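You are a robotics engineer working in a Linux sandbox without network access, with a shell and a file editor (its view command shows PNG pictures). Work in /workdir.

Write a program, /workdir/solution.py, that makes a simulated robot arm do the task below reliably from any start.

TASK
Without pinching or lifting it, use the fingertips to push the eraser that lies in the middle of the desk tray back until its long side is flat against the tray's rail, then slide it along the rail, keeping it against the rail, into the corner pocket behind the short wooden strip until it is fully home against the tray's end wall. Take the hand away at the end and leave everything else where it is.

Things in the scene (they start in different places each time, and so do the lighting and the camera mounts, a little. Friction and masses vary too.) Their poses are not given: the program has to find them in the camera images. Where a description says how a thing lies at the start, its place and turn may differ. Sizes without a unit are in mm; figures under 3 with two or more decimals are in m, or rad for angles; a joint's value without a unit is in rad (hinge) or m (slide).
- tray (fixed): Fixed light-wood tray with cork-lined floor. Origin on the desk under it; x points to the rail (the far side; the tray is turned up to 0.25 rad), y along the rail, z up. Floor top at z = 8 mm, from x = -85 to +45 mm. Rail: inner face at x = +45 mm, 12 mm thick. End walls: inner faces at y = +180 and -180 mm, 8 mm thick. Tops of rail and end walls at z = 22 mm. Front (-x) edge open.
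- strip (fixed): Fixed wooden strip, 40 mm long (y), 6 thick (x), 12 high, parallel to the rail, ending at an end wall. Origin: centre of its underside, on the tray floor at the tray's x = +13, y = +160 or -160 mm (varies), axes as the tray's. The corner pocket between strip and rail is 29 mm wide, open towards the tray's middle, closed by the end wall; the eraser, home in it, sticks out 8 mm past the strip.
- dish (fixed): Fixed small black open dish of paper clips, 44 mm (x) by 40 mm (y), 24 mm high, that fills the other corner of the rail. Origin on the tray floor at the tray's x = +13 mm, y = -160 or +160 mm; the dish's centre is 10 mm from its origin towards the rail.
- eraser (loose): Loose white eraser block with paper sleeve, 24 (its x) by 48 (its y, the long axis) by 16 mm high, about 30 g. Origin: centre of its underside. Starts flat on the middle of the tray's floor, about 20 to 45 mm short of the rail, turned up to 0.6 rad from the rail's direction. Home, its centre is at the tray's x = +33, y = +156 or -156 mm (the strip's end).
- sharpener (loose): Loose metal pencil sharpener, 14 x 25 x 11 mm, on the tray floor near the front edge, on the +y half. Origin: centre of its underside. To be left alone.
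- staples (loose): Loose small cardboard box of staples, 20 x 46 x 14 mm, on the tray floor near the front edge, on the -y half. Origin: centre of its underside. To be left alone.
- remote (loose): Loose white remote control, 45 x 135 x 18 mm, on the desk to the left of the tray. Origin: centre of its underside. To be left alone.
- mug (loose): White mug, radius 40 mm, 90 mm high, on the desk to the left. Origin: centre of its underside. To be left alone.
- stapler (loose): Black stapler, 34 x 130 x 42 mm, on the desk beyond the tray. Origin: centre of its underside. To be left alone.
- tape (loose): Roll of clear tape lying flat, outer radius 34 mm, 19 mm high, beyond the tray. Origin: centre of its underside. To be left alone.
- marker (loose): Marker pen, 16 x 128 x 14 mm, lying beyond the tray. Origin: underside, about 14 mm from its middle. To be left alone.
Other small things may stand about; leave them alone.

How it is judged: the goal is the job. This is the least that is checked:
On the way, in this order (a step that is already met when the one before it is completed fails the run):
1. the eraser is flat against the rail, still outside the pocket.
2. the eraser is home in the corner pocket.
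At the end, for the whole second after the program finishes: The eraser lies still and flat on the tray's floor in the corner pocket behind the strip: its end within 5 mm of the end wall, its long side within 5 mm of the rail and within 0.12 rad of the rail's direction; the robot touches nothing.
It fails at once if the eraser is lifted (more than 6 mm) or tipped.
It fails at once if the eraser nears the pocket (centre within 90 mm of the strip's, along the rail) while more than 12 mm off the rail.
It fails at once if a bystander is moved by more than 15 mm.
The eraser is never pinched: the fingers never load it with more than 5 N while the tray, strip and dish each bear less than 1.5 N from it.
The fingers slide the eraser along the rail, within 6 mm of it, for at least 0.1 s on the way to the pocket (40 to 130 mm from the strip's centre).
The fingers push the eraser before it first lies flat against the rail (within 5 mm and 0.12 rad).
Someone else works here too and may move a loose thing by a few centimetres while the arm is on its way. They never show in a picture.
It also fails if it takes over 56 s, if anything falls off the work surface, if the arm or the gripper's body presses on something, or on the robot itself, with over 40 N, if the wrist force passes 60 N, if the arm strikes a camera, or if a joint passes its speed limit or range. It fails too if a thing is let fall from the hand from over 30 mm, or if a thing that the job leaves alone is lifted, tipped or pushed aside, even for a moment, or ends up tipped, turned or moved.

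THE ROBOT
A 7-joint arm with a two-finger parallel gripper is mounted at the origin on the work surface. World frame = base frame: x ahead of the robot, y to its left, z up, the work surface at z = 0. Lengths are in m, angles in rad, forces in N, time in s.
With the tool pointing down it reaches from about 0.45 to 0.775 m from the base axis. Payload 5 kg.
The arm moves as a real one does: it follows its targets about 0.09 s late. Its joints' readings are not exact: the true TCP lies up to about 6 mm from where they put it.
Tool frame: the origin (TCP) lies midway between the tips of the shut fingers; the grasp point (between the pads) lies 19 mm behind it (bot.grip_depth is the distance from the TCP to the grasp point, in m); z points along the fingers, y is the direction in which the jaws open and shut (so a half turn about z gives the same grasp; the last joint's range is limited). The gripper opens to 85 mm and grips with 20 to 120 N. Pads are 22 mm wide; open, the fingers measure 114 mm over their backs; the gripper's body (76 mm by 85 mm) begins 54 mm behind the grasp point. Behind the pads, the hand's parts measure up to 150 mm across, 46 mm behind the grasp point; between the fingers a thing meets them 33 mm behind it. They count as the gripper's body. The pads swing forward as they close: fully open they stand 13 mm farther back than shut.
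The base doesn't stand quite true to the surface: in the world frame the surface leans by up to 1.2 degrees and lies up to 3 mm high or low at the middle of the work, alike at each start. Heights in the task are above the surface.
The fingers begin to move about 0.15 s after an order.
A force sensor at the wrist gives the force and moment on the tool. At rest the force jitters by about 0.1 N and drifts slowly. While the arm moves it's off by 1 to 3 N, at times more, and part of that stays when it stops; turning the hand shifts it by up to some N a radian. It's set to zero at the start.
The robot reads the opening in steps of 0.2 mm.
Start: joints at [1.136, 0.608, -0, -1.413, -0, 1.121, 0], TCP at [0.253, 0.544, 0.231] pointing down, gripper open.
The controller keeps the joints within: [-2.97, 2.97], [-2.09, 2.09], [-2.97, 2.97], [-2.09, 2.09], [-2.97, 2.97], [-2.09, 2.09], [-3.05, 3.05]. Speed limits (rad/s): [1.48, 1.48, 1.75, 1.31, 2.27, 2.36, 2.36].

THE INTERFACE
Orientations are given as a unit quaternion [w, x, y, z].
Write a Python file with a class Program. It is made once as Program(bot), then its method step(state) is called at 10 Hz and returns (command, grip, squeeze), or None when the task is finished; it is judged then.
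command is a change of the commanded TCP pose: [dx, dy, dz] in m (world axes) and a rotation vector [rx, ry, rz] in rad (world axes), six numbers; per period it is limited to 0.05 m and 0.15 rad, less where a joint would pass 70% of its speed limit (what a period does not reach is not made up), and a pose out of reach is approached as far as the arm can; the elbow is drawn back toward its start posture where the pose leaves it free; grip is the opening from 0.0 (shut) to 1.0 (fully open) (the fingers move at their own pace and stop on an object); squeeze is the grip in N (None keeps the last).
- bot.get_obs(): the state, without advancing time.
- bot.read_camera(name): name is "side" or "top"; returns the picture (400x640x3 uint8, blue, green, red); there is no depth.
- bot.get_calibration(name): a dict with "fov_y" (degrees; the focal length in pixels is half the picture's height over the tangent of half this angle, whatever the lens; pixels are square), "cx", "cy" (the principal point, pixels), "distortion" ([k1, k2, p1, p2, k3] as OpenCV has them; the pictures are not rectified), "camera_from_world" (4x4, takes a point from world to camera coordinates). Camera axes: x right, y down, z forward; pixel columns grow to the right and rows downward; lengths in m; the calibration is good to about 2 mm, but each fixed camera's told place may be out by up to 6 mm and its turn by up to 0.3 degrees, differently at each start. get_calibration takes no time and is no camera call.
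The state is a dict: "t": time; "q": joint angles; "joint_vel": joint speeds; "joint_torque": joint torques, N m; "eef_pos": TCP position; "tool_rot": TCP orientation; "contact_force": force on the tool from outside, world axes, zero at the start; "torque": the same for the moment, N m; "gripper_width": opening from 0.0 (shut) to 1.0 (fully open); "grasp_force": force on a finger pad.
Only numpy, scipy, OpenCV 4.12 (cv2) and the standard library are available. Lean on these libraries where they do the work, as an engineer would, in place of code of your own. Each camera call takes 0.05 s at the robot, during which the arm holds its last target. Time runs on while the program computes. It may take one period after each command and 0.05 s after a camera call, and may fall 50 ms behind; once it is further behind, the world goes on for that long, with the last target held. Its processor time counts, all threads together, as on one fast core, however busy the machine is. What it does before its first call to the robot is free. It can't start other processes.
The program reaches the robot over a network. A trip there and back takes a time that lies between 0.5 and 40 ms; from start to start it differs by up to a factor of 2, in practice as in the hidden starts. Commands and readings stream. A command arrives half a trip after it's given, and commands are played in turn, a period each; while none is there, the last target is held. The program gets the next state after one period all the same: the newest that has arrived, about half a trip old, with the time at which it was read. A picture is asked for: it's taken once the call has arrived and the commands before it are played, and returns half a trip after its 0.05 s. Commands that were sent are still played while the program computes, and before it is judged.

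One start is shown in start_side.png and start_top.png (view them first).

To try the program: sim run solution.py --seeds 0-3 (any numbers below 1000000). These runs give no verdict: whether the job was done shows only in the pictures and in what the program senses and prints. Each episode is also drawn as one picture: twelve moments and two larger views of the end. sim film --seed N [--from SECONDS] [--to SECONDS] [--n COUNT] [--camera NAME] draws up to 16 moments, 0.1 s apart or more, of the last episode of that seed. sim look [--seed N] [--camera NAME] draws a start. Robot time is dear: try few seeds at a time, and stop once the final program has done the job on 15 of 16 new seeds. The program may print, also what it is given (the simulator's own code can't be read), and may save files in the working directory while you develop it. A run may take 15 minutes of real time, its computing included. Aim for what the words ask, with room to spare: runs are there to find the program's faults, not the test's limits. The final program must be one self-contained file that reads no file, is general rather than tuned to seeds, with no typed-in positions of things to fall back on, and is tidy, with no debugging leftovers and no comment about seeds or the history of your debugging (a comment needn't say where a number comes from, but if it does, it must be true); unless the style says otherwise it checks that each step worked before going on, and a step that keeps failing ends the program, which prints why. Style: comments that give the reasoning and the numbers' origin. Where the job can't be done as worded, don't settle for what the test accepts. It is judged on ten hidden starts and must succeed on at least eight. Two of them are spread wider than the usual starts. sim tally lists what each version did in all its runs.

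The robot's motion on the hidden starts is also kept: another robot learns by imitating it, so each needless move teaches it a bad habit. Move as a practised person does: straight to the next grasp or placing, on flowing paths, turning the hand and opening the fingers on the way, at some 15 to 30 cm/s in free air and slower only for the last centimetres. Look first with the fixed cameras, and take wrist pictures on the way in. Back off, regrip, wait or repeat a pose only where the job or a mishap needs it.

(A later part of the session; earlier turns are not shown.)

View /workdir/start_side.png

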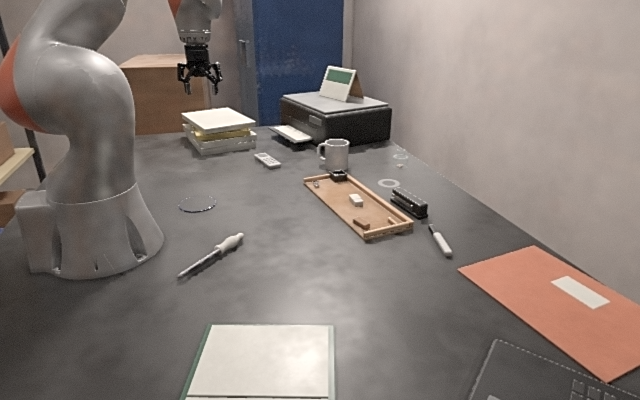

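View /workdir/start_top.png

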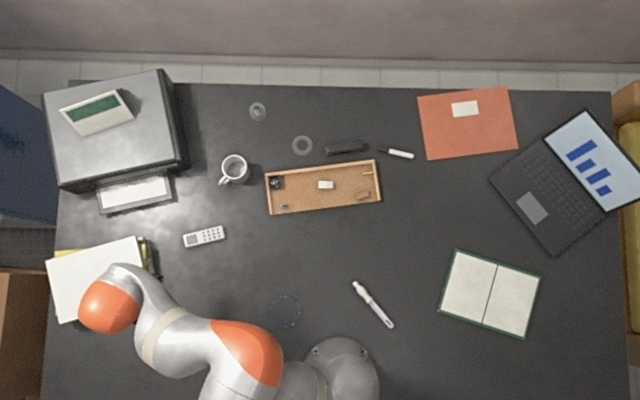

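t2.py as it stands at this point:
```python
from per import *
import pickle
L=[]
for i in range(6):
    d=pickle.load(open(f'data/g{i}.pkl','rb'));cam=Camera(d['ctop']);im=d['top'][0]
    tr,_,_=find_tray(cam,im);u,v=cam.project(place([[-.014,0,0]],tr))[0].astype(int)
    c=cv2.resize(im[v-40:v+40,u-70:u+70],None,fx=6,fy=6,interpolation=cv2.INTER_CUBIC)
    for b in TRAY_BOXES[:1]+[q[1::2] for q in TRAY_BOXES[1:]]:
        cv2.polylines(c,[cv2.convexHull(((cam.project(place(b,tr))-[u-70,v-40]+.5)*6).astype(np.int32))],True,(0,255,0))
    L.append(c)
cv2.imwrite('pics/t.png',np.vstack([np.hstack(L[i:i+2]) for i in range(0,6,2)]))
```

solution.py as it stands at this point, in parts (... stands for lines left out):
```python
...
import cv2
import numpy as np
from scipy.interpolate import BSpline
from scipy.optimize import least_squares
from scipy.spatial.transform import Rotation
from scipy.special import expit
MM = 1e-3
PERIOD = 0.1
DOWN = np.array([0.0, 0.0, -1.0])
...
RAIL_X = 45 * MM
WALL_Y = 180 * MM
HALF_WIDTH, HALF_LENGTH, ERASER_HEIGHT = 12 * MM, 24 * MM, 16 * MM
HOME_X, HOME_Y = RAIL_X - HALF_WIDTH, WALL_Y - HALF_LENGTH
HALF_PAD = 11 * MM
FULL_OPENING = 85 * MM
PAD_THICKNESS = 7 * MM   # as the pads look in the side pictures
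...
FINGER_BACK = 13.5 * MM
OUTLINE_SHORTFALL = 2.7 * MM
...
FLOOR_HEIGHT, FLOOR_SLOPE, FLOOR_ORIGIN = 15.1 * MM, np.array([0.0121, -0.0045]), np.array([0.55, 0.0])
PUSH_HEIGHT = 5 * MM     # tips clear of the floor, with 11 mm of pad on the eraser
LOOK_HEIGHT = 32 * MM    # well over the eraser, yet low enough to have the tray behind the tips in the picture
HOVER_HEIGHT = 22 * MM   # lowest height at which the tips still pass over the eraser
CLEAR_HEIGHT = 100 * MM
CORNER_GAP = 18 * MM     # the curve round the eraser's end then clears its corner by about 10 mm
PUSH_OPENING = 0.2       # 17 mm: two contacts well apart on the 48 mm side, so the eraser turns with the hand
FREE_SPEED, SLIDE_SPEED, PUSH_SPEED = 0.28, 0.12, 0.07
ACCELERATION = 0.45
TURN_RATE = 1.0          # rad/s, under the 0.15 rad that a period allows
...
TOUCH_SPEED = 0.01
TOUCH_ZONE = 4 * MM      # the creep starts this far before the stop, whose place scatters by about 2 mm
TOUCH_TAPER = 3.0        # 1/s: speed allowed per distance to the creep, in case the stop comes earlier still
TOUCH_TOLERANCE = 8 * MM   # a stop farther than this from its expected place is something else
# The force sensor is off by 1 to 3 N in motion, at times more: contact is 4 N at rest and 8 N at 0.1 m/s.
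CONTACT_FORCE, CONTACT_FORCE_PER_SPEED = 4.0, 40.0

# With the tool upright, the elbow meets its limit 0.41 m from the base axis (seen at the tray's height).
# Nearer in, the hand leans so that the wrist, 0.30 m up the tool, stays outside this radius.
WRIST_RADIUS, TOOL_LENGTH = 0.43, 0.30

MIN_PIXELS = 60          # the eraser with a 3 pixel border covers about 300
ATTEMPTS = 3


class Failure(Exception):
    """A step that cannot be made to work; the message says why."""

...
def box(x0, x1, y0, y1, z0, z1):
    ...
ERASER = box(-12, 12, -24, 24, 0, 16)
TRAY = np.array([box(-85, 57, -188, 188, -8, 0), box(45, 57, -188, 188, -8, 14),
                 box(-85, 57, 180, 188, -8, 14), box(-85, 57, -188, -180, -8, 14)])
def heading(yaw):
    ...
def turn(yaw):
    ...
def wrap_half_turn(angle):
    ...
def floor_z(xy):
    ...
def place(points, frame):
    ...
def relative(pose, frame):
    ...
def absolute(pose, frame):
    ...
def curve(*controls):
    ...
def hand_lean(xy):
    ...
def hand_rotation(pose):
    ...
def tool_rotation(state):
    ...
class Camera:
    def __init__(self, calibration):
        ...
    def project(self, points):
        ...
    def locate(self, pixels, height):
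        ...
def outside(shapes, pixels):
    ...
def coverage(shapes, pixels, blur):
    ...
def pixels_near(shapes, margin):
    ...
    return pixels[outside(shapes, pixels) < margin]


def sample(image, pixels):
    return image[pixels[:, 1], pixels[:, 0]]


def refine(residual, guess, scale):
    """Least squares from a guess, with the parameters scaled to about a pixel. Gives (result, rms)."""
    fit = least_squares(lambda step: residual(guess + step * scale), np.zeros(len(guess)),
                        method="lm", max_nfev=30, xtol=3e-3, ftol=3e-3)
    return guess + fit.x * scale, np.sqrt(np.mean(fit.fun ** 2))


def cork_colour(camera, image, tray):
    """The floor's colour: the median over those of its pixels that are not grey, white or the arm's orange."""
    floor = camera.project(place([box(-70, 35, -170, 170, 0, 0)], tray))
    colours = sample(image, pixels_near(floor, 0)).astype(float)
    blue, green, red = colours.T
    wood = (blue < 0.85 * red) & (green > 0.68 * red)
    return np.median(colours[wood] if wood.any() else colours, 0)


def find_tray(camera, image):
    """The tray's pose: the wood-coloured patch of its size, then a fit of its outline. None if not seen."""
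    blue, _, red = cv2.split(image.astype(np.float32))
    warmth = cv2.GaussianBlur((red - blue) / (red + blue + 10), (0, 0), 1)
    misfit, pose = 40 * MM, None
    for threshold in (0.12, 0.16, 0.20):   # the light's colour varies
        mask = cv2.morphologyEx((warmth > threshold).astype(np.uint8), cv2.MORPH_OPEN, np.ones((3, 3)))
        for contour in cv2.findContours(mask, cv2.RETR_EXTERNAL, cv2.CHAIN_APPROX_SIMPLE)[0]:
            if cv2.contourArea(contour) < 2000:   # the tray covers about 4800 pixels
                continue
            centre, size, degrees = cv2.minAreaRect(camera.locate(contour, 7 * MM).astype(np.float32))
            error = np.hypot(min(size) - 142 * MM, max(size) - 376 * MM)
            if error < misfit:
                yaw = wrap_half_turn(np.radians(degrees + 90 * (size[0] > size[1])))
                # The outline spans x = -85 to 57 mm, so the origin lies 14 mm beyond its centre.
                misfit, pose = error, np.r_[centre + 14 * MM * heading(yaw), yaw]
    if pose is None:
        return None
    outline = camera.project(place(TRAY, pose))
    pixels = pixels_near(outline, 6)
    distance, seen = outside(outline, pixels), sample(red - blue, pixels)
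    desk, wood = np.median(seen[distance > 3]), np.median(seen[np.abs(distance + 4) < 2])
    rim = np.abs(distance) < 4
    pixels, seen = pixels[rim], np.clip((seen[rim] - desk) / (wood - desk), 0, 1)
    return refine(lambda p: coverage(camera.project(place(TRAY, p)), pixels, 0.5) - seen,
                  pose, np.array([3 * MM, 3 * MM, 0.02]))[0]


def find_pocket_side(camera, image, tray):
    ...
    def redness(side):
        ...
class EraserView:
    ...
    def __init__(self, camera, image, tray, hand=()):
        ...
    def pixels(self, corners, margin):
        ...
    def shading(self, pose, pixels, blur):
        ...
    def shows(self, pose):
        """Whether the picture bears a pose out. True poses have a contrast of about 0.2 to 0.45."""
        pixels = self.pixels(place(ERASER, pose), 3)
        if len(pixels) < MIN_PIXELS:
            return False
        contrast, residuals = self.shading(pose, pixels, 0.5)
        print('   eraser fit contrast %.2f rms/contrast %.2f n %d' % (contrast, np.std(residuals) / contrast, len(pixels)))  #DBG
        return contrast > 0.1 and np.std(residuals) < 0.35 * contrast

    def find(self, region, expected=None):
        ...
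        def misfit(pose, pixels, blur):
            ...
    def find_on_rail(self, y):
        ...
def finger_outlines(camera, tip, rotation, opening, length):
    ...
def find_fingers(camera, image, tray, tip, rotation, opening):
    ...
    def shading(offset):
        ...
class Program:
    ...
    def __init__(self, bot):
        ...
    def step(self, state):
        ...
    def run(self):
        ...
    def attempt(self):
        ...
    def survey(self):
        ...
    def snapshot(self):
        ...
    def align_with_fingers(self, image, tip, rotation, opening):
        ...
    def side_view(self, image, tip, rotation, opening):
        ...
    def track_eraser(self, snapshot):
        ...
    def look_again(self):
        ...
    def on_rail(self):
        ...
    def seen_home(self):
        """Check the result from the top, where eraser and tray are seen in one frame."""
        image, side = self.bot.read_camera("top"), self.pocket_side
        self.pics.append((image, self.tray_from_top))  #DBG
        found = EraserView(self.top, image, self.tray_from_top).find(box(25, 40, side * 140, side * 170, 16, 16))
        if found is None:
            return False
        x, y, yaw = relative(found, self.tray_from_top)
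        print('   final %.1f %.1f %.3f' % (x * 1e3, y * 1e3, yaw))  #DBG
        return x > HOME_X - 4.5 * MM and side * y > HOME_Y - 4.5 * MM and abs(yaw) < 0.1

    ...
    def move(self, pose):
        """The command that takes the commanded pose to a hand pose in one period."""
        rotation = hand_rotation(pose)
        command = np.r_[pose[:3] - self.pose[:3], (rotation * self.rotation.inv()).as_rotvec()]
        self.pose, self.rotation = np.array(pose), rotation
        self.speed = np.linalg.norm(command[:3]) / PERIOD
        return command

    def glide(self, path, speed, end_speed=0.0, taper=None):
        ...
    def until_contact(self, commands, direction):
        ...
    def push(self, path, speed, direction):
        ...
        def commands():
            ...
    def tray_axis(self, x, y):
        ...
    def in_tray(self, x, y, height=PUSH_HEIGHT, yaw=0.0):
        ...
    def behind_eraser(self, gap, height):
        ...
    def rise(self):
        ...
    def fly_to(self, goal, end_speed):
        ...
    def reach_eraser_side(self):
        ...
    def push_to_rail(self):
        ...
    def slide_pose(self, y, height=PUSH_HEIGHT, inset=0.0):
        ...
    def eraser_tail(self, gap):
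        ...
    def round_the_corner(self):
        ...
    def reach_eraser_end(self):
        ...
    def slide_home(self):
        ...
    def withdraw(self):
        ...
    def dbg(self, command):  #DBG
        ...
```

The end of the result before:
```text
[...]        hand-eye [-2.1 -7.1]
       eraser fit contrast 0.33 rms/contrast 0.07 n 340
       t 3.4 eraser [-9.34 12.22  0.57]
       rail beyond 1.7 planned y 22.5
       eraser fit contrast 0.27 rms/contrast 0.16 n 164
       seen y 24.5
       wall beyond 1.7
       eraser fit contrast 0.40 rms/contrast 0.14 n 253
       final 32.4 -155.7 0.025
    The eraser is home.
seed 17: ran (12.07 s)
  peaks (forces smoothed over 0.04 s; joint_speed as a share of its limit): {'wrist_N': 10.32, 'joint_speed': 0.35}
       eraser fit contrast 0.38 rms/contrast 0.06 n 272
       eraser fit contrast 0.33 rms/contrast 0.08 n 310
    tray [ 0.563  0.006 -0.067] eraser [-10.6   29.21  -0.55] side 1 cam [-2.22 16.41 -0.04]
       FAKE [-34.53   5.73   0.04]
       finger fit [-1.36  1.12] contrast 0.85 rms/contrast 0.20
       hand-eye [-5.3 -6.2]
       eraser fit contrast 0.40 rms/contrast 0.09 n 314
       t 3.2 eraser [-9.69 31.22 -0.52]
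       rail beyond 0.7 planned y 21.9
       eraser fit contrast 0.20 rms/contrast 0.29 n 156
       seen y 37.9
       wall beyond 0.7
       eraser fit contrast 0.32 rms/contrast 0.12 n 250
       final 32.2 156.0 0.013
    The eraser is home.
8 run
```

```bash
cd /workdir; cat > t10.py <<'E'
from solution import *
import pickle,glob,io,contextlib
R=[]
for f in sorted(glob.glob('data/m*.pkl')):
    mid,cal,c,tr,side=pickle.load(open(f,'rb'));cam=Camera(cal);cam.centre=c;L=[]
    log,pics,_=pickle.load(open(f.replace('/m','/r'),'rb'));p=pics[1]
    for im,tip,rot,op in [(p[0],p[2]['eef_pos'],None,0)]+mid[:3]:
        y=relative(tip,tr)[1]+(side*.0375 if rot is not None else 0);u,v=cam.project(place([.03,y,.008],tr)).astype(int);o=[u-14,v-14];k=8
        q=cv2.resize(im[v-14:v+14,u-14:u+14],None,fx=k,fy=k,interpolation=cv2.INTER_CUBIC)
        cv2.polylines(q,[cv2.convexHull(((cam.project(place(ERASER[1::2],absolute(np.array([.033,y,0]),tr)))-o+.5)*k).astype(np.int32))],True,(0,255,0))
        cv2.putText(q,'%s %d'%(f[6:10],y*1e3),(2,14),0,.5,(0,255,255));L.append(q)
    R.append(np.hstack(L))
cv2.imwrite('pics/t.png',np.vstack([np.hstack(R[i:i+2]) for i in range(0,len(R),2)]))
E
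python3 t10.py
```

View /workdir/pics/t.png

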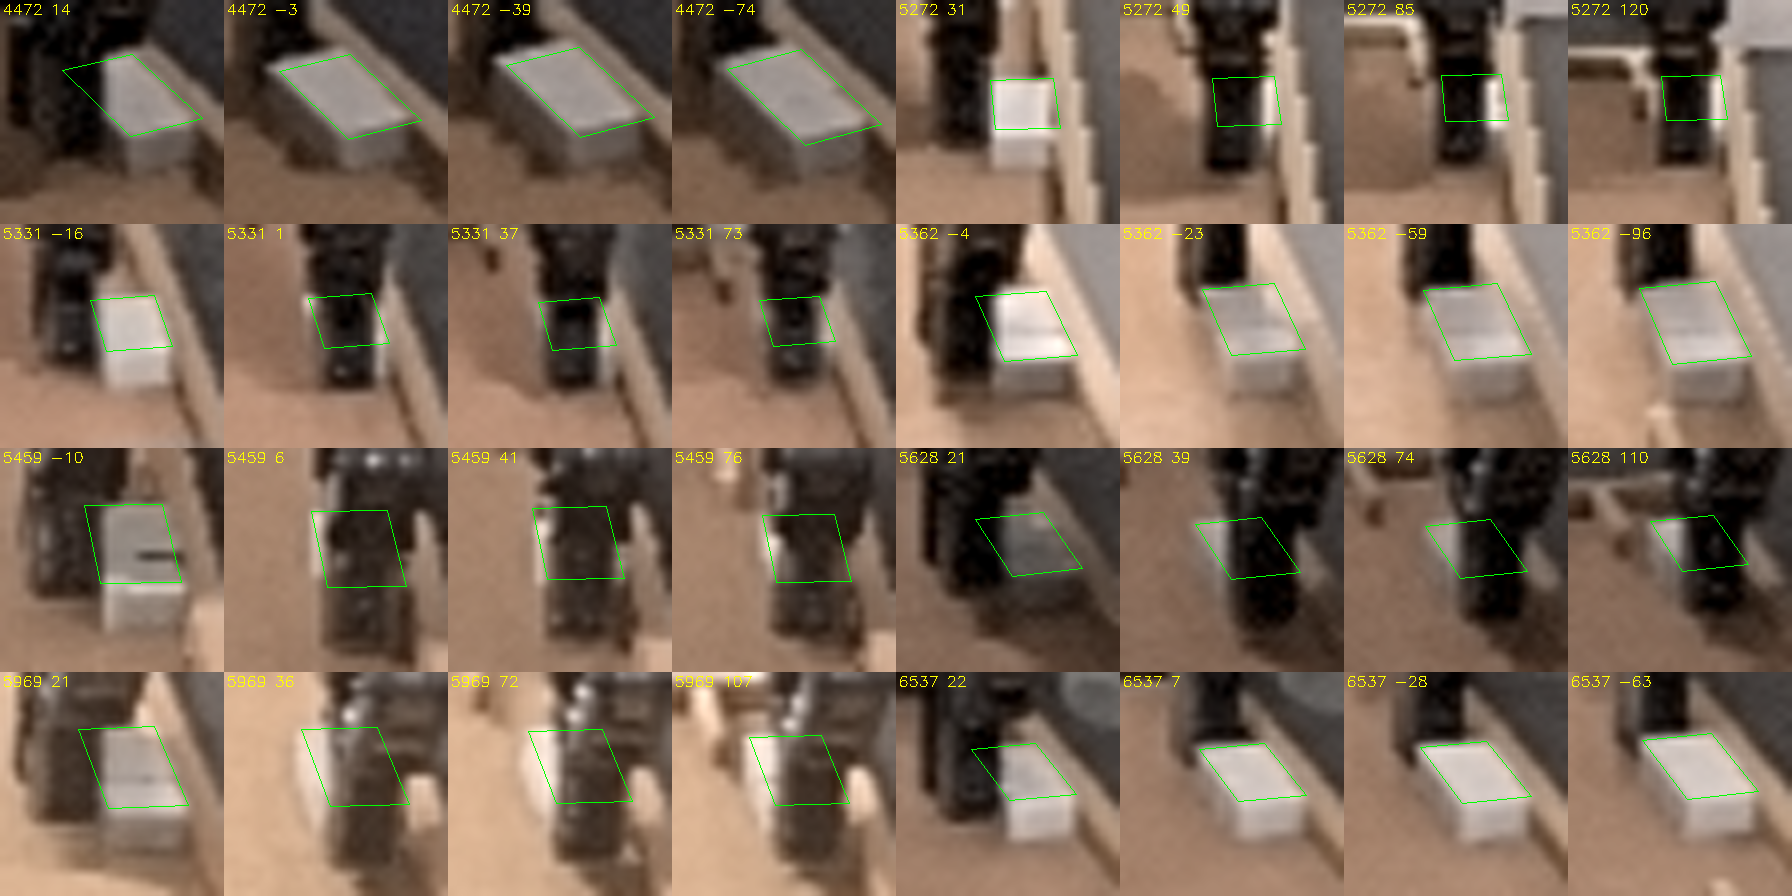

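```bash
cd /workdir; python3 - <<'E'
s=open('solution.py').read()
def rep(a,b):
    global s
    assert a in s,a
    s=s.replace(a,b)
rep('''    blue, _, red = cv2.split(image.astype(np.float32))
    warmth = cv2.GaussianBlur((red - blue) / (red + blue + 10), (0, 0), 1)
    misfit, pose = 40 * MM, None
    for threshold in (0.12, 0.16, 0.20):   # the light's colour varies
        mask = cv2.morphologyEx((warmth > threshold).astype(np.uint8), cv2.MORPH_OPEN, np.ones((3, 3)))
''','''    blue, green, red = cv2.split(image.astype(np.float32))
    warmth = cv2.GaussianBlur((red - blue) / (red + blue + 10), (0, 0), 1)
    # Several thresholds, as the light's colour varies; the last mask parts wood from an orange neighbour.
    masks = [warmth > 0.12, warmth > 0.16, warmth > 0.20, (warmth > 0.16) & (green > WOOD_GREEN * red)]
    misfit, pose = 40 * MM, None
    for mask in masks:
        mask = cv2.morphologyEx(mask.astype(np.uint8), cv2.MORPH_OPEN, np.ones((3, 3)))
''')
rep("(green > 0.68 * red)","(green > WOOD_GREEN * red)")
rep("MIN_PIXELS = 60 ","WOOD_GREEN = 0.68        # green over red: about 0.78 on wood and cork, under 0.6 on orange things\nMIN_PIXELS = 60 ")
rep("np.std(residuals) < 0.35 * contrast","np.std(residuals) < 0.42 * contrast")
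rep("about 0.2 to 0.45","0.15 to 0.5")
rep('''        command = np.r_[pose[:3] - self.pose[:3], (rotation * self.rotation.inv()).as_rotvec()]
''','''        command = np.r_[pose[:3] - self.pose[:3], (rotation * self.rotation.inv()).as_rotvec()]
        # Leaning lowers the pads' outer corners, some 15 mm from the TCP; the hand rises by as much.
        command[2] += 15 * MM * (hand_lean(pose[:2]) - hand_lean(self.pose[:2]))
''')
rep('''        return x > HOME_X - 4.5 * MM and side''','''        print(f"The top camera shows the eraser {(HOME_X - x) / MM:.1f} mm from the rail, "
              f"{(HOME_Y - side * y) / MM:.1f} mm from the end wall and turned {yaw:.2f} rad.")
        return x > HOME_X - 4.5 * MM and side''')
rep('''def refine(residual''','''def refine(residual''')
open('dev.py','w').write(s)
open('solution.py','w').write(''.join(l for l in s.splitlines(True) if '#DBG' not in l).rstrip()+'\n')
s+='''
Base=Program
class Program(Base):
    once=True
    def track_eraser(self,snap):
        r=Base.track_eraser(self,snap)
        if self.once:
            self.once=False;self.eraser=absolute(relative(self.eraser,self.tray)+[0,-self.pocket_side*(.03 if self.tray[0]>.55 else .055),0],self.tray)
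        return r
'''
open('dist.py','w').write(s)
E
sim run dist.py --seeds 2-5 | grep -v -e drawn  -e printed -e "fit"; cat solution.py
```

```text
seed 2: ran (16.33 s)
  peaks (forces smoothed over 0.04 s; joint_speed as a share of its limit): {'wrist_N': 15.97, 'joint_speed': 0.38}
    tray [ 0.622  0.049 -0.203] eraser [-5.66 11.11  0.15] side -1 cam [8.05 2.83 0.03]
       hand-eye [2.6 2.6]
       t 3.3 eraser [-5.54 10.36  0.14]
       rail beyond -0.4 planned y 42.5
    Mishap: the eraser is not seen flat against the rail
       t 6.8 eraser [19.28  6.9  -0.68]
       t 8.3 eraser [20.18  8.08 -0.69]
       rail beyond 1.3 planned y 5.2
       seen y 3.2
       wall beyond -2.5
       final 31.9 -155.1 -0.010
    The top camera shows the eraser 1.1 mm from the rail, 0.9 mm from the end wall and turned -0.01 rad.
    The eraser is home.
seed 3: ran (17.73 s)
  peaks (forces smoothed over 0.04 s; joint_speed as a share of its limit): {'wrist_N': 11.41, 'joint_speed': 0.38}
    tray [ 0.592 -0.071  0.043] eraser [-6.52  4.05  0.54] side 1 cam [5.43 8.91 0.05]
       hand-eye [ -2.9 -13.1]
       t 3.7 eraser [-6.1  3.7  0.5]
    Mishap: the push did not meet the rail
       t 7.7 eraser [17.03 16.88  1.25]
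       t 9.6 eraser [17.25 16.8   1.26]
       rail beyond 0.7 planned y 22.1
       seen y 32.1
       wall beyond -1.2
       final 31.9 155.8 -0.005
    The top camera shows the eraser 1.1 mm from the rail, 0.2 mm from the end wall and turned -0.00 rad.
    The eraser is home.
seed 4: ran (17.9 s)
  peaks (forces smoothed over 0.04 s; joint_speed as a share of its limit): {'wrist_N': 12.08, 'joint_speed': 0.36}
    tray [ 0.532  0.056 -0.217] eraser [-5.96 19.69 -0.16] side -1 cam [ 0.45  9.27 -0.02]
       hand-eye [ -5.4 -11.9]
       t 3.1 eraser [-5.82 20.03 -0.15]
    Mishap: the push did not meet the rail
       t 7.9 eraser [-5.94 19.28 -0.14]
       t 9.4 eraser [-5.95 19.41 -0.15]
       rail beyond 0.9 planned y 17.1
       seen y 17.1
       wall beyond 1.4
       final 32.5 -153.3 0.027
    The top camera shows the eraser 0.5 mm from the rail, 2.7 mm from the end wall and turned 0.03 rad.
    The eraser is home.
seed 5: ran (17.03 s)
  peaks (forces smoothed over 0.04 s; joint_speed as a share of its limit): {'wrist_N': 10.47, 'joint_speed': 0.41}
    tray [ 0.44   0.155 -0.111] eraser [-6.11 26.9   0.41] side 1 cam [ 2.42 -1.26  0.01]
       hand-eye [-1.3  6.2]
       t 2.7 eraser [-5.52 25.84  0.38]
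    Mishap: the push did not meet the rail
       t 7.4 eraser [-5.87 25.5   0.37]
       t 8.9 eraser [-5.73 25.39  0.37]
       rail beyond 0.7 planned y 31.2
       seen y 41.2
       wall beyond 2.5
       final 33.2 156.0 0.002
    The top camera shows the eraser -0.2 mm from the rail, -0.0 mm from the end wall and turned 0.00 rad.
    The eraser is home.
4 run
"""Push the eraser flat against the tray's rail, then slide it along the rail into the corner pocket.

The top camera finds the tray, the pocket's side and the eraser before the arm moves. Over the tray the
arm hides that view, so the side camera takes over: it shows fingertips and eraser in one picture, which
cancels the errors of the camera mounts and of the arm. Both pushes end on the wrist's force.

A planar pose is (x, y, yaw), a hand pose (x, y, z, yaw). At the tray's yaw the jaws open along the rail.
"""
import cv2
import numpy as np
from scipy.interpolate import BSpline
from scipy.optimize import least_squares
from scipy.spatial.transform import Rotation
from scipy.special import expit

MM = 1e-3
PERIOD = 0.1
DOWN = np.array([0.0, 0.0, -1.0])

# Sizes from the task's description, in the tray's frame, heights counted from the tray's floor.
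RAIL_X = 45 * MM
WALL_Y = 180 * MM
HALF_WIDTH, HALF_LENGTH, ERASER_HEIGHT = 12 * MM, 24 * MM, 16 * MM
HOME_X, HOME_Y = RAIL_X - HALF_WIDTH, WALL_Y - HALF_LENGTH
HALF_PAD = 11 * MM
FULL_OPENING = 85 * MM
PAD_THICKNESS = 7 * MM   # as the pads look in the side pictures

# From ten slides to the end wall, five each way: how far the back of the shut fingers lies from the TCP,
# and how far above the TCP their dark outline ends in a picture.
FINGER_BACK = 13.5 * MM
OUTLINE_SHORTFALL = 2.7 * MM

# The tray's floor as the arm's joints report it: height at (0.55, 0) and slopes along x and y. This is the
# base's lean plus the arm's own error, a plane fitted to 29 touches all over the work area (residuals
# under 0.3 mm). Tapping the floor in each run would be a hard knock: that contact has about 38 N/mm.
FLOOR_HEIGHT, FLOOR_SLOPE, FLOOR_ORIGIN = 15.1 * MM, np.array([0.0121, -0.0045]), np.array([0.55, 0.0])

PUSH_HEIGHT = 5 * MM     # tips clear of the floor, with 11 mm of pad on the eraser
LOOK_HEIGHT = 32 * MM    # well over the eraser, yet low enough to have the tray behind the tips in the picture
HOVER_HEIGHT = 22 * MM   # lowest height at which the tips still pass over the eraser
CLEAR_HEIGHT = 100 * MM
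CORNER_GAP = 18 * MM     # the curve round the eraser's end then clears its corner by about 10 mm
PUSH_OPENING = 0.2       # 17 mm: two contacts well apart on the 48 mm side, so the eraser turns with the hand

FREE_SPEED, SLIDE_SPEED, PUSH_SPEED = 0.28, 0.12, 0.07
ACCELERATION = 0.45
TURN_RATE = 1.0          # rad/s, under the 0.15 rad that a period allows

# Sideways contact has about 11 N/mm and is felt one to two periods late, so a stop is met at a creep.
TOUCH_SPEED = 0.01
TOUCH_ZONE = 4 * MM      # the creep starts this far before the stop, whose place scatters by about 2 mm
TOUCH_TAPER = 3.0        # 1/s: speed allowed per distance to the creep, in case the stop comes earlier still
TOUCH_TOLERANCE = 8 * MM   # a stop farther than this from its expected place is something else
# The force sensor is off by 1 to 3 N in motion, at times more: contact is 4 N at rest and 8 N at 0.1 m/s.
CONTACT_FORCE, CONTACT_FORCE_PER_SPEED = 4.0, 40.0

# With the tool upright, the elbow meets its limit 0.41 m from the base axis (seen at the tray's height).
# Nearer in, the hand leans so that the wrist, 0.30 m up the tool, stays outside this radius.
WRIST_RADIUS, TOOL_LENGTH = 0.43, 0.30

WOOD_GREEN = 0.68        # green over red: about 0.78 on wood and cork, under 0.6 on orange things
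MIN_PIXELS = 60          # the eraser with a 3 pixel border covers about 300
ATTEMPTS = 3


class Failure(Exception):
    """A step that cannot be made to work; the message says why."""


# ---------------------------------------------------------------- geometry

def box(x0, x1, y0, y1, z0, z1):
    """Corners of a box given in mm; every second corner belongs to its top."""
    return MM * np.array([[x, y, z] for x in (x0, x1) for y in (y0, y1) for z in (z0, z1)], float)


ERASER = box(-12, 12, -24, 24, 0, 16)
TRAY = np.array([box(-85, 57, -188, 188, -8, 0), box(45, 57, -188, 188, -8, 14),
                 box(-85, 57, 180, 188, -8, 14), box(-85, 57, -188, -180, -8, 14)])


def heading(yaw):
    return np.array([np.cos(yaw), np.sin(yaw)])


def turn(yaw):
    c, s = heading(yaw)
    return np.array([[c, -s], [s, c]])


def wrap_half_turn(angle):
    return (angle + np.pi / 2) % np.pi - np.pi / 2


def floor_z(xy):
    return FLOOR_HEIGHT + (xy - FLOOR_ORIGIN) @ FLOOR_SLOPE


def place(points, frame):
    """World coordinates of points (or hand poses) given in a planar frame on the tray's floor."""
    out = np.array(points, float)
    out[..., :2] = out[..., :2] @ turn(frame[2]).T + frame[:2]
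    out[..., 2] += floor_z(out[..., :2])
    out[..., 3:] += frame[2]
    return out


def relative(pose, frame):
    """A planar pose as seen from a planar frame; a half turn makes no difference to the eraser."""
    return np.r_[(pose[:2] - frame[:2]) @ turn(frame[2]), wrap_half_turn(pose[2] - frame[2])]


def absolute(pose, frame):
    return np.r_[turn(frame[2]) @ pose[:2] + frame[:2], pose[2] + frame[2]]


def curve(*controls):
    """A smooth path from the first to the last control pose that cuts the corners at the others."""
    degree = min(3, len(controls) - 1)
    knots = np.r_[[0] * degree, np.linspace(0, 1, len(controls) - degree + 1), [1] * degree]
    return BSpline(knots, np.array(controls, float), degree)(np.linspace(0, 1, 200))


def hand_lean(xy):
    return np.arcsin(max(0.0, WRIST_RADIUS - np.hypot(*xy)) / TOOL_LENGTH)


def hand_rotation(pose):
    tangent = np.array([-pose[1], pose[0], 0]) / np.hypot(*pose[:2])
    return Rotation.from_rotvec(tangent * hand_lean(pose[:2])) * Rotation.from_euler("xz", [np.pi, pose[3]])


def tool_rotation(state):
    return Rotation.from_quat(np.roll(state["tool_rot"], -1))


# ---------------------------------------------------------------- vision

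class Camera:
    def __init__(self, calibration):
        focal = 200 / np.tan(np.radians(calibration["fov_y"]) / 2)
        self.matrix = np.array([[focal, 0, calibration["cx"]], [0, focal, calibration["cy"]], [0, 0, 1]])
        self.distortion = np.asarray(calibration["distortion"], float)
        transform = np.asarray(calibration["camera_from_world"], float)
        self.rotation = transform[:3, :3]
        self.centre = -self.rotation.T @ transform[:3, 3]

    def project(self, points):
        local = (np.reshape(points, (-1, 3)) - self.centre) @ self.rotation.T
        pixels = cv2.projectPoints(local, np.zeros(3), np.zeros(3), self.matrix, self.distortion)[0]
        return pixels.reshape(np.shape(points)[:-1] + (2,))

    def locate(self, pixels, height):
        """World x, y of what the pixels show, if it lies at that height over the tray's floor."""
        flat = cv2.undistortPoints(np.reshape(pixels, (-1, 1, 2)).astype(float), self.matrix, self.distortion)
        rays = np.c_[flat[:, 0], np.ones(len(flat))] @ self.rotation
        drop = floor_z(self.centre[:2]) + height - self.centre[2]
        return self.centre[:2] + rays[:, :2] * (drop / (rays[:, 2] - rays[:, :2] @ FLOOR_SLOPE))[:, None]


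def outside(shapes, pixels):
    """Signed distance of pixels from a union of convex shapes, each given by its projected corners."""
    distance = np.inf
    for corners in shapes:
        hull = corners[cv2.convexHull(corners.astype(np.float32), returnPoints=False)[:, 0]]
        edges = np.roll(hull, -1, 0) - hull
        normals = edges[:, ::-1] * [1, -1] / (np.hypot(*edges.T)[:, None] + 1e-9)
        distance = np.minimum(distance, (normals @ pixels.T - (normals * hull).sum(1)[:, None]).max(0))
    return distance


def coverage(shapes, pixels, blur):
    return expit(-outside(shapes, pixels) / blur)


def pixels_near(shapes, margin):
    """The picture's pixels that lie in the shapes or within the margin of them."""
    corners = np.reshape(shapes, (-1, 2))
    low = np.maximum(corners.min(0) - margin, 0).astype(int)
    high = np.minimum(corners.max(0) + margin + 1, [640, 400]).astype(int)
    pixels = np.mgrid[low[0]:high[0], low[1]:high[1]].reshape(2, -1).T
    return pixels[outside(shapes, pixels) < margin]


def sample(image, pixels):
    return image[pixels[:, 1], pixels[:, 0]]


def refine(residual, guess, scale):
    """Least squares from a guess, with the parameters scaled to about a pixel. Gives (result, rms)."""
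    fit = least_squares(lambda step: residual(guess + step * scale), np.zeros(len(guess)),
                        method="lm", max_nfev=30, xtol=3e-3, ftol=3e-3)
    return guess + fit.x * scale, np.sqrt(np.mean(fit.fun ** 2))


def cork_colour(camera, image, tray):
    """The floor's colour: the median over those of its pixels that are not grey, white or the arm's orange."""
    floor = camera.project(place([box(-70, 35, -170, 170, 0, 0)], tray))
    colours = sample(image, pixels_near(floor, 0)).astype(float)
    blue, green, red = colours.T
    wood = (blue < 0.85 * red) & (green > WOOD_GREEN * red)
    return np.median(colours[wood] if wood.any() else colours, 0)


def find_tray(camera, image):
    """The tray's pose: the wood-coloured patch of its size, then a fit of its outline. None if not seen."""
    blue, green, red = cv2.split(image.astype(np.float32))
    warmth = cv2.GaussianBlur((red - blue) / (red + blue + 10), (0, 0), 1)
    # Several thresholds, as the light's colour varies; the last mask parts wood from an orange neighbour.
    masks = [warmth > 0.12, warmth > 0.16, warmth > 0.20, (warmth > 0.16) & (green > WOOD_GREEN * red)]
    misfit, pose = 40 * MM, None
    for mask in masks:
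        mask = cv2.morphologyEx(mask.astype(np.uint8), cv2.MORPH_OPEN, np.ones((3, 3)))
        for contour in cv2.findContours(mask, cv2.RETR_EXTERNAL, cv2.CHAIN_APPROX_SIMPLE)[0]:
            if cv2.contourArea(contour) < 2000:   # the tray covers about 4800 pixels
                continue
            centre, size, degrees = cv2.minAreaRect(camera.locate(contour, 7 * MM).astype(np.float32))
            error = np.hypot(min(size) - 142 * MM, max(size) - 376 * MM)
            if error < misfit:
                yaw = wrap_half_turn(np.radians(degrees + 90 * (size[0] > size[1])))
                # The outline spans x = -85 to 57 mm, so the origin lies 14 mm beyond its centre.
                misfit, pose = error, np.r_[centre + 14 * MM * heading(yaw), yaw]
    if pose is None:
        return None
    outline = camera.project(place(TRAY, pose))
    pixels = pixels_near(outline, 6)
    distance, seen = outside(outline, pixels), sample(red - blue, pixels)
    desk, wood = np.median(seen[distance > 3]), np.median(seen[np.abs(distance + 4) < 2])
    rim = np.abs(distance) < 4
    pixels, seen = pixels[rim], np.clip((seen[rim] - desk) / (wood - desk), 0, 1)
    return refine(lambda p: coverage(camera.project(place(TRAY, p)), pixels, 0.5) - seen,
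                  pose, np.array([3 * MM, 3 * MM, 0.02]))[0]


def find_pocket_side(camera, image, tray):
    """+1 or -1: the end of the rail that the black dish does not fill."""
    def redness(side):
        corner = camera.project(place([box(6, 40, side * 145, side * 175, 12, 12)], tray))
        return np.median(sample(image[..., 2].astype(float) - image[..., 0], pixels_near(corner, 0)))
    return max((1, -1), key=redness)


class EraserView:
    """One picture prepared for finding the eraser. hand holds the outlines of what stands in front of it."""

    def __init__(self, camera, image, tray, hand=()):
        self.camera, self.tray, self.hand = camera, tray, hand
        cork = cork_colour(camera, image, tray).astype(np.float32)
        # Blue beyond the cork's share of it: zero on cork, lit or shaded, and high on anything white.
        self.white = (image[..., 0] - image[..., 2] * (cork[0] / cork[2])) / cork[2]
        self.tray_outline = camera.project(place(TRAY, tray))

    def pixels(self, corners, margin):
        """The pixels on and around a box, less the hand and the grey desk, which counts as white too."""
        pixels = pixels_near(self.camera.project([corners]), margin)
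        return pixels[(outside(self.tray_outline, pixels) < -1) & (outside(self.hand, pixels) > 1)]

    def shading(self, pose, pixels, blur):
        """Fit the brightness of top, sides and background to a pose. Gives the top's and the residuals."""
        corners = self.camera.project(place(ERASER, pose))
        top = coverage([corners[1::2]], pixels, blur)
< truncated lines 321-478 >
...   offset = np.r_[(from_side - eraser)[:2], 0]
            self.tray_from_top, self.tray, self.eraser = tray, tray + offset, eraser + offset
            self.pocket_side = find_pocket_side(self.top, top, tray)
            return
        raise Failure("the cameras do not show the tray with the eraser in it")

    def snapshot(self):
        """A side picture with the hand's position, rotation and opening at that moment."""
        image = self.bot.read_camera("side")
        after = self.bot.get_obs()
        # The picture is taken at the start of the call's 0.05 s, while the arm may still be catching up.
        share = np.clip(0.05 / max(after["t"] - self.state["t"], 1e-3), 0, 1)
        tip = share * self.state["eef_pos"] + (1 - share) * after["eef_pos"]
        return image, tip, tool_rotation(after), after["gripper_width"]

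    def align_with_fingers(self, image, tip, rotation, opening):
        """Shift the side camera and all it has seen into the arm's frame. False if no fingers are seen."""
        shift = find_fingers(self.side, image, self.tray, tip, rotation, opening)
        if shift is None:
            return False
        error = self.side.locate(self.side.project(tip) + shift, tip[2] - floor_z(tip[:2]))[0] - tip[:2]
        for position in (self.side.centre, self.tray, self.eraser):
            position[:2] -= error
        self.aligned = True
        return True

    def side_view(self, image, tip, rotation, opening):
        return EraserView(self.side, image, self.tray, finger_outlines(self.side, tip, rotation, opening, 80))

    def track_eraser(self, snapshot):
        """Update the eraser's pose from a snapshot. False if it is not seen."""
        found = self.side_view(*snapshot).find(box(-70, 36, -165, 165, 16, 16), self.eraser)
        if found is not None:
            self.eraser = found
        return found is not None

    def look_again(self):
        for _ in range(ATTEMPTS):
            yield self.move(self.pose)
            if self.track_eraser(self.snapshot()):
                return
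        raise Failure("the eraser is nowhere to be seen in the tray")

    def on_rail(self):
        x, _, yaw = relative(self.eraser, self.tray)
        return x > HOME_X - 3.5 * MM and abs(yaw) < 0.15

    def seen_home(self):
        """Check the result from the top, where eraser and tray are seen in one frame."""
        image, side = self.bot.read_camera("top"), self.pocket_side
        found = EraserView(self.top, image, self.tray_from_top).find(box(25, 40, side * 140, side * 170, 16, 16))
        if found is None:
            return False
        x, y, yaw = relative(found, self.tray_from_top)
        print(f"The top camera shows the eraser {(HOME_X - x) / MM:.1f} mm from the rail, "
              f"{(HOME_Y - side * y) / MM:.1f} mm from the end wall and turned {yaw:.2f} rad.")
        return x > HOME_X - 4.5 * MM and side * y > HOME_Y - 4.5 * MM and abs(yaw) < 0.1

    # ------------------------------------------------------------ moving

    def move(self, pose):
        """The command that takes the commanded pose to a hand pose in one period."""
        rotation = hand_rotation(pose)
        command = np.r_[pose[:3] - self.pose[:3], (rotation * self.rotation.inv()).as_rotvec()]
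        # Leaning lowers the pads' outer corners, some 15 mm from the TCP; the hand rises by as much.
        command[2] += 15 * MM * (hand_lean(pose[:2]) - hand_lean(self.pose[:2]))
        self.pose, self.rotation = np.array(pose), rotation
        self.speed = np.linalg.norm(command[:3]) / PERIOD
        return command

    def glide(self, path, speed, end_speed=0.0, taper=None):
        """Commands along a path, from the present speed to the end speed, easing off in tight bends."""
        steps = np.diff(path, axis=0)
        lengths = np.linalg.norm(steps[:, :3], axis=1) + 1e-9
        along = np.cumsum(lengths) - lengths / 2
        to_go = lengths.sum() - along
        bends = np.linalg.norm(np.gradient(steps[:, :3] / lengths[:, None], along, axis=0), axis=1)
        limits = np.clip(np.sqrt(ACCELERATION / (bends + 1e-9)), 3 * TOUCH_SPEED, max(speed, 3 * TOUCH_SPEED))
        limits = np.minimum(limits, TURN_RATE * lengths / (np.abs(steps[:, 3]) + 1e-12))
        if taper:
            limits = np.minimum(limits, end_speed + taper * to_go)
        # Each limit, and the speed at either end, bounds the speed elsewhere by way of the acceleration.
        places, limits = np.r_[0, along, lengths.sum()], np.r_[self.speed, limits, end_speed]
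        speeds = np.sqrt(np.min(limits ** 2 + 2 * ACCELERATION * np.abs(along[:, None] - places), axis=1))
        times = np.r_[0, np.cumsum(lengths / speeds)]
        for t in np.linspace(0, times[-1], max(1, round(times[-1] / PERIOD)) + 1)[1:]:
            yield self.move(np.array([np.interp(t, times, column) for column in path.T]))

    def until_contact(self, commands, direction):
        """Play commands until something resists along a direction, then ease off it at once.

        Gives the fingertips' x, y in the tray's frame at the contact, or None if there was none.
        """
        forces = []
        while True:
            forces.append(-self.state["contact_force"] @ direction)
            # The sensor's offset wanders, so the force is taken against its median over the last 1.2 s.
            if forces[-1] - np.median(forces[-12:]) > CONTACT_FORCE + CONTACT_FORCE_PER_SPEED * self.speed:
                tip = self.state["eef_pos"]
                yield self.move(np.r_[tip - 3 * MM * direction, self.pose[3]])
                self.speed = 0.0
                return relative(tip, self.tray)[:2]
            command = next(commands, None)
            if command is None:
                return None
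            yield command

    def push(self, path, speed, direction):
        """Follow a path that ends just short of a stop and creep on to it. Gives what until_contact does."""
        def commands():
            yield from self.glide(path, speed, TOUCH_SPEED, TOUCH_TAPER)
            for _ in range(round((TOUCH_ZONE + TOUCH_TOLERANCE) / (TOUCH_SPEED * PERIOD)) + 2):
                yield self.move(self.pose + np.r_[TOUCH_SPEED * PERIOD * direction, 0])
        return (yield from self.until_contact(commands(), direction))

    def tray_axis(self, x, y):
        """A direction on the tray's floor, in the world."""
        return place([x, y, 0], self.tray) - place([0, 0, 0], self.tray)

    def in_tray(self, x, y, height=PUSH_HEIGHT, yaw=0.0):
        return place([x, y, height, yaw], self.tray)

    def behind_eraser(self, gap, height):
        """The hand pose square to the eraser's near long side, with a gap between them."""
        return place([-HALF_WIDTH - HALF_PAD - gap, 0, height, 0], self.eraser)

    def rise(self):
        height = self.pose[2] - floor_z(self.pose[:2])
        if height < CLEAR_HEIGHT - MM:
            yield from self.glide(curve(self.pose, self.pose + [0, 0, CLEAR_HEIGHT - height, 0]), FREE_SPEED)

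    def fly_to(self, goal, end_speed):
        """One arc from a pose high over the desk, coming down on the goal from above."""
        above = np.r_[goal[:2], min(self.pose[2], goal[2] + 0.13), goal[3]]   # the mug is 90 mm high
        middle = (self.pose + above) / 2
        if np.hypot(*(above - self.pose)[:2]) > 0.3:
            # A long way bows outwards, as the straight line may pass too near the base for the elbow.
            middle[:2] *= max(1.0, 0.5 / np.hypot(*middle[:2]))
        yield from self.glide(curve(self.pose, middle, above, goal), FREE_SPEED, end_speed)

    # ------------------------------------------------------------ the steps

    def reach_eraser_side(self):
        """Bring the fingertips down behind the eraser, with a last look on the way. Returns what went wrong."""
        self.grip = PUSH_OPENING
        sink = (LOOK_HEIGHT - HOVER_HEIGHT) / 3
        # The gap of 14 mm is for the errors that the look is about to remove.
        yield from self.fly_to(self.behind_eraser(14 * MM, LOOK_HEIGHT), sink / PERIOD)
        yield self.move(self.pose - [0, 0, sink, 0])
        snapshot = self.snapshot()
        # Each fit takes up to a period, so the hand sinks on between them, staying above the eraser.
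        yield self.move(self.pose - [0, 0, sink, 0])
        if not (self.aligned or self.align_with_fingers(*snapshot)):
            return "the fingertips are not seen"
        yield self.move(self.pose - [0, 0, sink, 0])
        if not self.track_eraser(snapshot):
            return "the eraser is not seen beside the fingertips"

        # If someone has moved the eraser, cross over to it at this height first.
        goal = self.behind_eraser(6 * MM, PUSH_HEIGHT)
        x, y, yaw = relative(self.pose[[0, 1, 3]], self.eraser)
        gap = -x - HALF_WIDTH - HALF_PAD
        if gap < 5 * MM or abs(y) > 25 * MM or abs(yaw) > 0.25:
            over = self.behind_eraser(12 * MM, HOVER_HEIGHT)
            path = curve(self.pose, over, over, self.behind_eraser(12 * MM, PUSH_HEIGHT), goal)
        else:
            path = curve(self.pose, self.behind_eraser(min(gap, 12 * MM), PUSH_HEIGHT + 3 * MM), goal)
        contact = yield from self.until_contact(self.glide(path, PUSH_SPEED, PUSH_SPEED), DOWN)
        return None if contact is None else "the fingertips came down on something"

    def push_to_rail(self):
        """Push the eraser to the rail, turning it square on the way. Returns what went wrong."""
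        x, y, yaw = relative(self.eraser, self.tray)
        xs = np.linspace(x, max(HOME_X - TOUCH_ZONE, x + MM), 60)
        yaws = yaw * np.clip(np.linspace(1, -0.15, 60), 0, 1)   # square a little before the rail
        # Pushed along its own normal, the eraser does not slip on the fingers. But off the rail it must
        # keep 90 mm from the strip's centre (y = 70 mm), so it may drift that way only up to 50 mm.
        ys = y + np.cumsum(np.tan(np.clip(yaws, -0.6, 0.6))) * (xs[1] - xs[0])
        ys = self.pocket_side * np.minimum(self.pocket_side * ys, max(self.pocket_side * y, 50 * MM))
        tips = np.array([xs, ys]) - (HALF_WIDTH + HALF_PAD) * heading(yaws)
        path = np.vstack([curve(self.pose, self.in_tray(*tips[:, 0], yaw=yaw)),
                          place(np.c_[tips.T, np.full(60, PUSH_HEIGHT), yaws], self.tray)[1:]])
        inwards = self.tray_axis(1, 0)
        contact = yield from self.push(path, PUSH_SPEED, inwards)
        snapshot = self.snapshot()
        yield self.move(self.pose - np.r_[3 * MM * inwards, 0])
        if contact is None:
            return "the push did not meet the rail"
        beyond = contact[0] - (HOME_X - HALF_WIDTH - HALF_PAD)
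        if abs(beyond) > TOUCH_TOLERANCE:
            return "the push did not stop one eraser's width from the rail"

        found = self.side_view(*snapshot).find_on_rail(ys[-1])
        if found is None:
            return "the eraser is not seen flat against the rail"
        # Push and picture may disagree on its place by some 10 mm; the hand goes round the one farther back.
        y = min(ys[-1], relative(found, self.tray)[1], key=lambda value: self.pocket_side * value)
        # The touch tells where the rail is better than the cameras do.
        for position in (self.side.centre, self.tray):
            position[:2] += beyond * inwards[:2]
        self.eraser = absolute(np.array([HOME_X, y, 0.0]), self.tray)
        return None

    def slide_pose(self, y, height=PUSH_HEIGHT, inset=0.0):
        """The hand pose for the slide, with the back of the shut fingers at y along the rail.

        The fingers keep 7 mm from the rail and are turned 0.08 rad, so that they meet the eraser's outer
        rear corner. A push there steers its nose into the rail.
        """
        return self.in_tray(RAIL_X - HALF_PAD - 7 * MM + inset, y - self.pocket_side * FINGER_BACK,
                            height, -0.08 * self.pocket_side)

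    def eraser_tail(self, gap):
        """The tray's y at a gap behind the eraser's rear end."""
        return relative(self.eraser, self.tray)[1] - self.pocket_side * (HALF_LENGTH + gap)

    def round_the_corner(self):
        """From the eraser's long side round to its rear end in one curve. Returns what went wrong."""
        self.grip = 0.0
        x = relative(self.pose, self.tray)[0] - 2 * MM
        wide = self.eraser_tail(CORNER_GAP)
        path = curve(self.pose, self.in_tray(x, self.eraser_tail(5 * MM)),
                     self.in_tray(x, wide - self.pocket_side * FINGER_BACK),
                     self.slide_pose(wide), self.slide_pose(self.eraser_tail(6 * MM)))
        contact = yield from self.until_contact(self.glide(path, SLIDE_SPEED, PUSH_SPEED), self.tray_axis(1, 0))
        return None if contact is None else "the fingers caught on the way round the eraser"

    def reach_eraser_end(self):
        """Come down behind an eraser that is already on the rail. Returns what went wrong."""
        self.grip = 0.0
        y, speed = self.eraser_tail(12 * MM), 3 * TOUCH_SPEED
        yield from self.fly_to(self.slide_pose(y, HOVER_HEIGHT), speed)
        contact = yield from self.until_contact(self.glide(curve(self.pose, self.slide_pose(y)), speed), DOWN)
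        return None if contact is None else "the fingertips came down on something"

    def slide_home(self):
        """Slide the eraser along the rail to the end wall. Returns what went wrong."""
        side, along = self.pocket_side, self.tray_axis(0, self.pocket_side)
        # Closing in on the rail by 2 mm on the way, the fingers' friction holds the tail to it as well.
        goal = self.slide_pose(side * (HOME_Y - HALF_LENGTH - TOUCH_ZONE), inset=2 * MM)
        contact = yield from self.push(curve(self.pose, goal), SLIDE_SPEED, along)
        if contact is None:
            return "the slide did not meet the end wall"
        beyond = side * contact[1] - (HOME_Y - HALF_LENGTH - FINGER_BACK)
        self.eraser = absolute(np.array([HOME_X, side * (HOME_Y + beyond), 0.0]), self.tray)
        return None if beyond > -TOUCH_TOLERANCE else "the slide stopped short of the end wall"

    def withdraw(self):
        """Take the hand away, backwards first so as not to drag the eraser up. Returns what went wrong."""
        # For the last look the wrist, 0.5 m up, must appear near the tray's middle from the top camera,
        # somewhat towards +y, as it bulges the other way.
        middle = place([0, (15 - 20 * self.pocket_side) * MM, 0], self.tray)
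        wrist = self.top.locate(self.top.project(middle), 0.5)[0]
        away = self.in_tray(0, relative(np.r_[wrist, 0], self.tray)[1], CLEAR_HEIGHT)
        back = np.r_[self.tray_axis(0, -self.pocket_side), 0]
        yield from self.glide(curve(self.pose, self.pose + 12 * MM * back,
                                    self.pose + 30 * MM * back + [0, 0, 60 * MM, 0], away), FREE_SPEED)
        return None if self.seen_home() else "the eraser is not seen home in the pocket"
```

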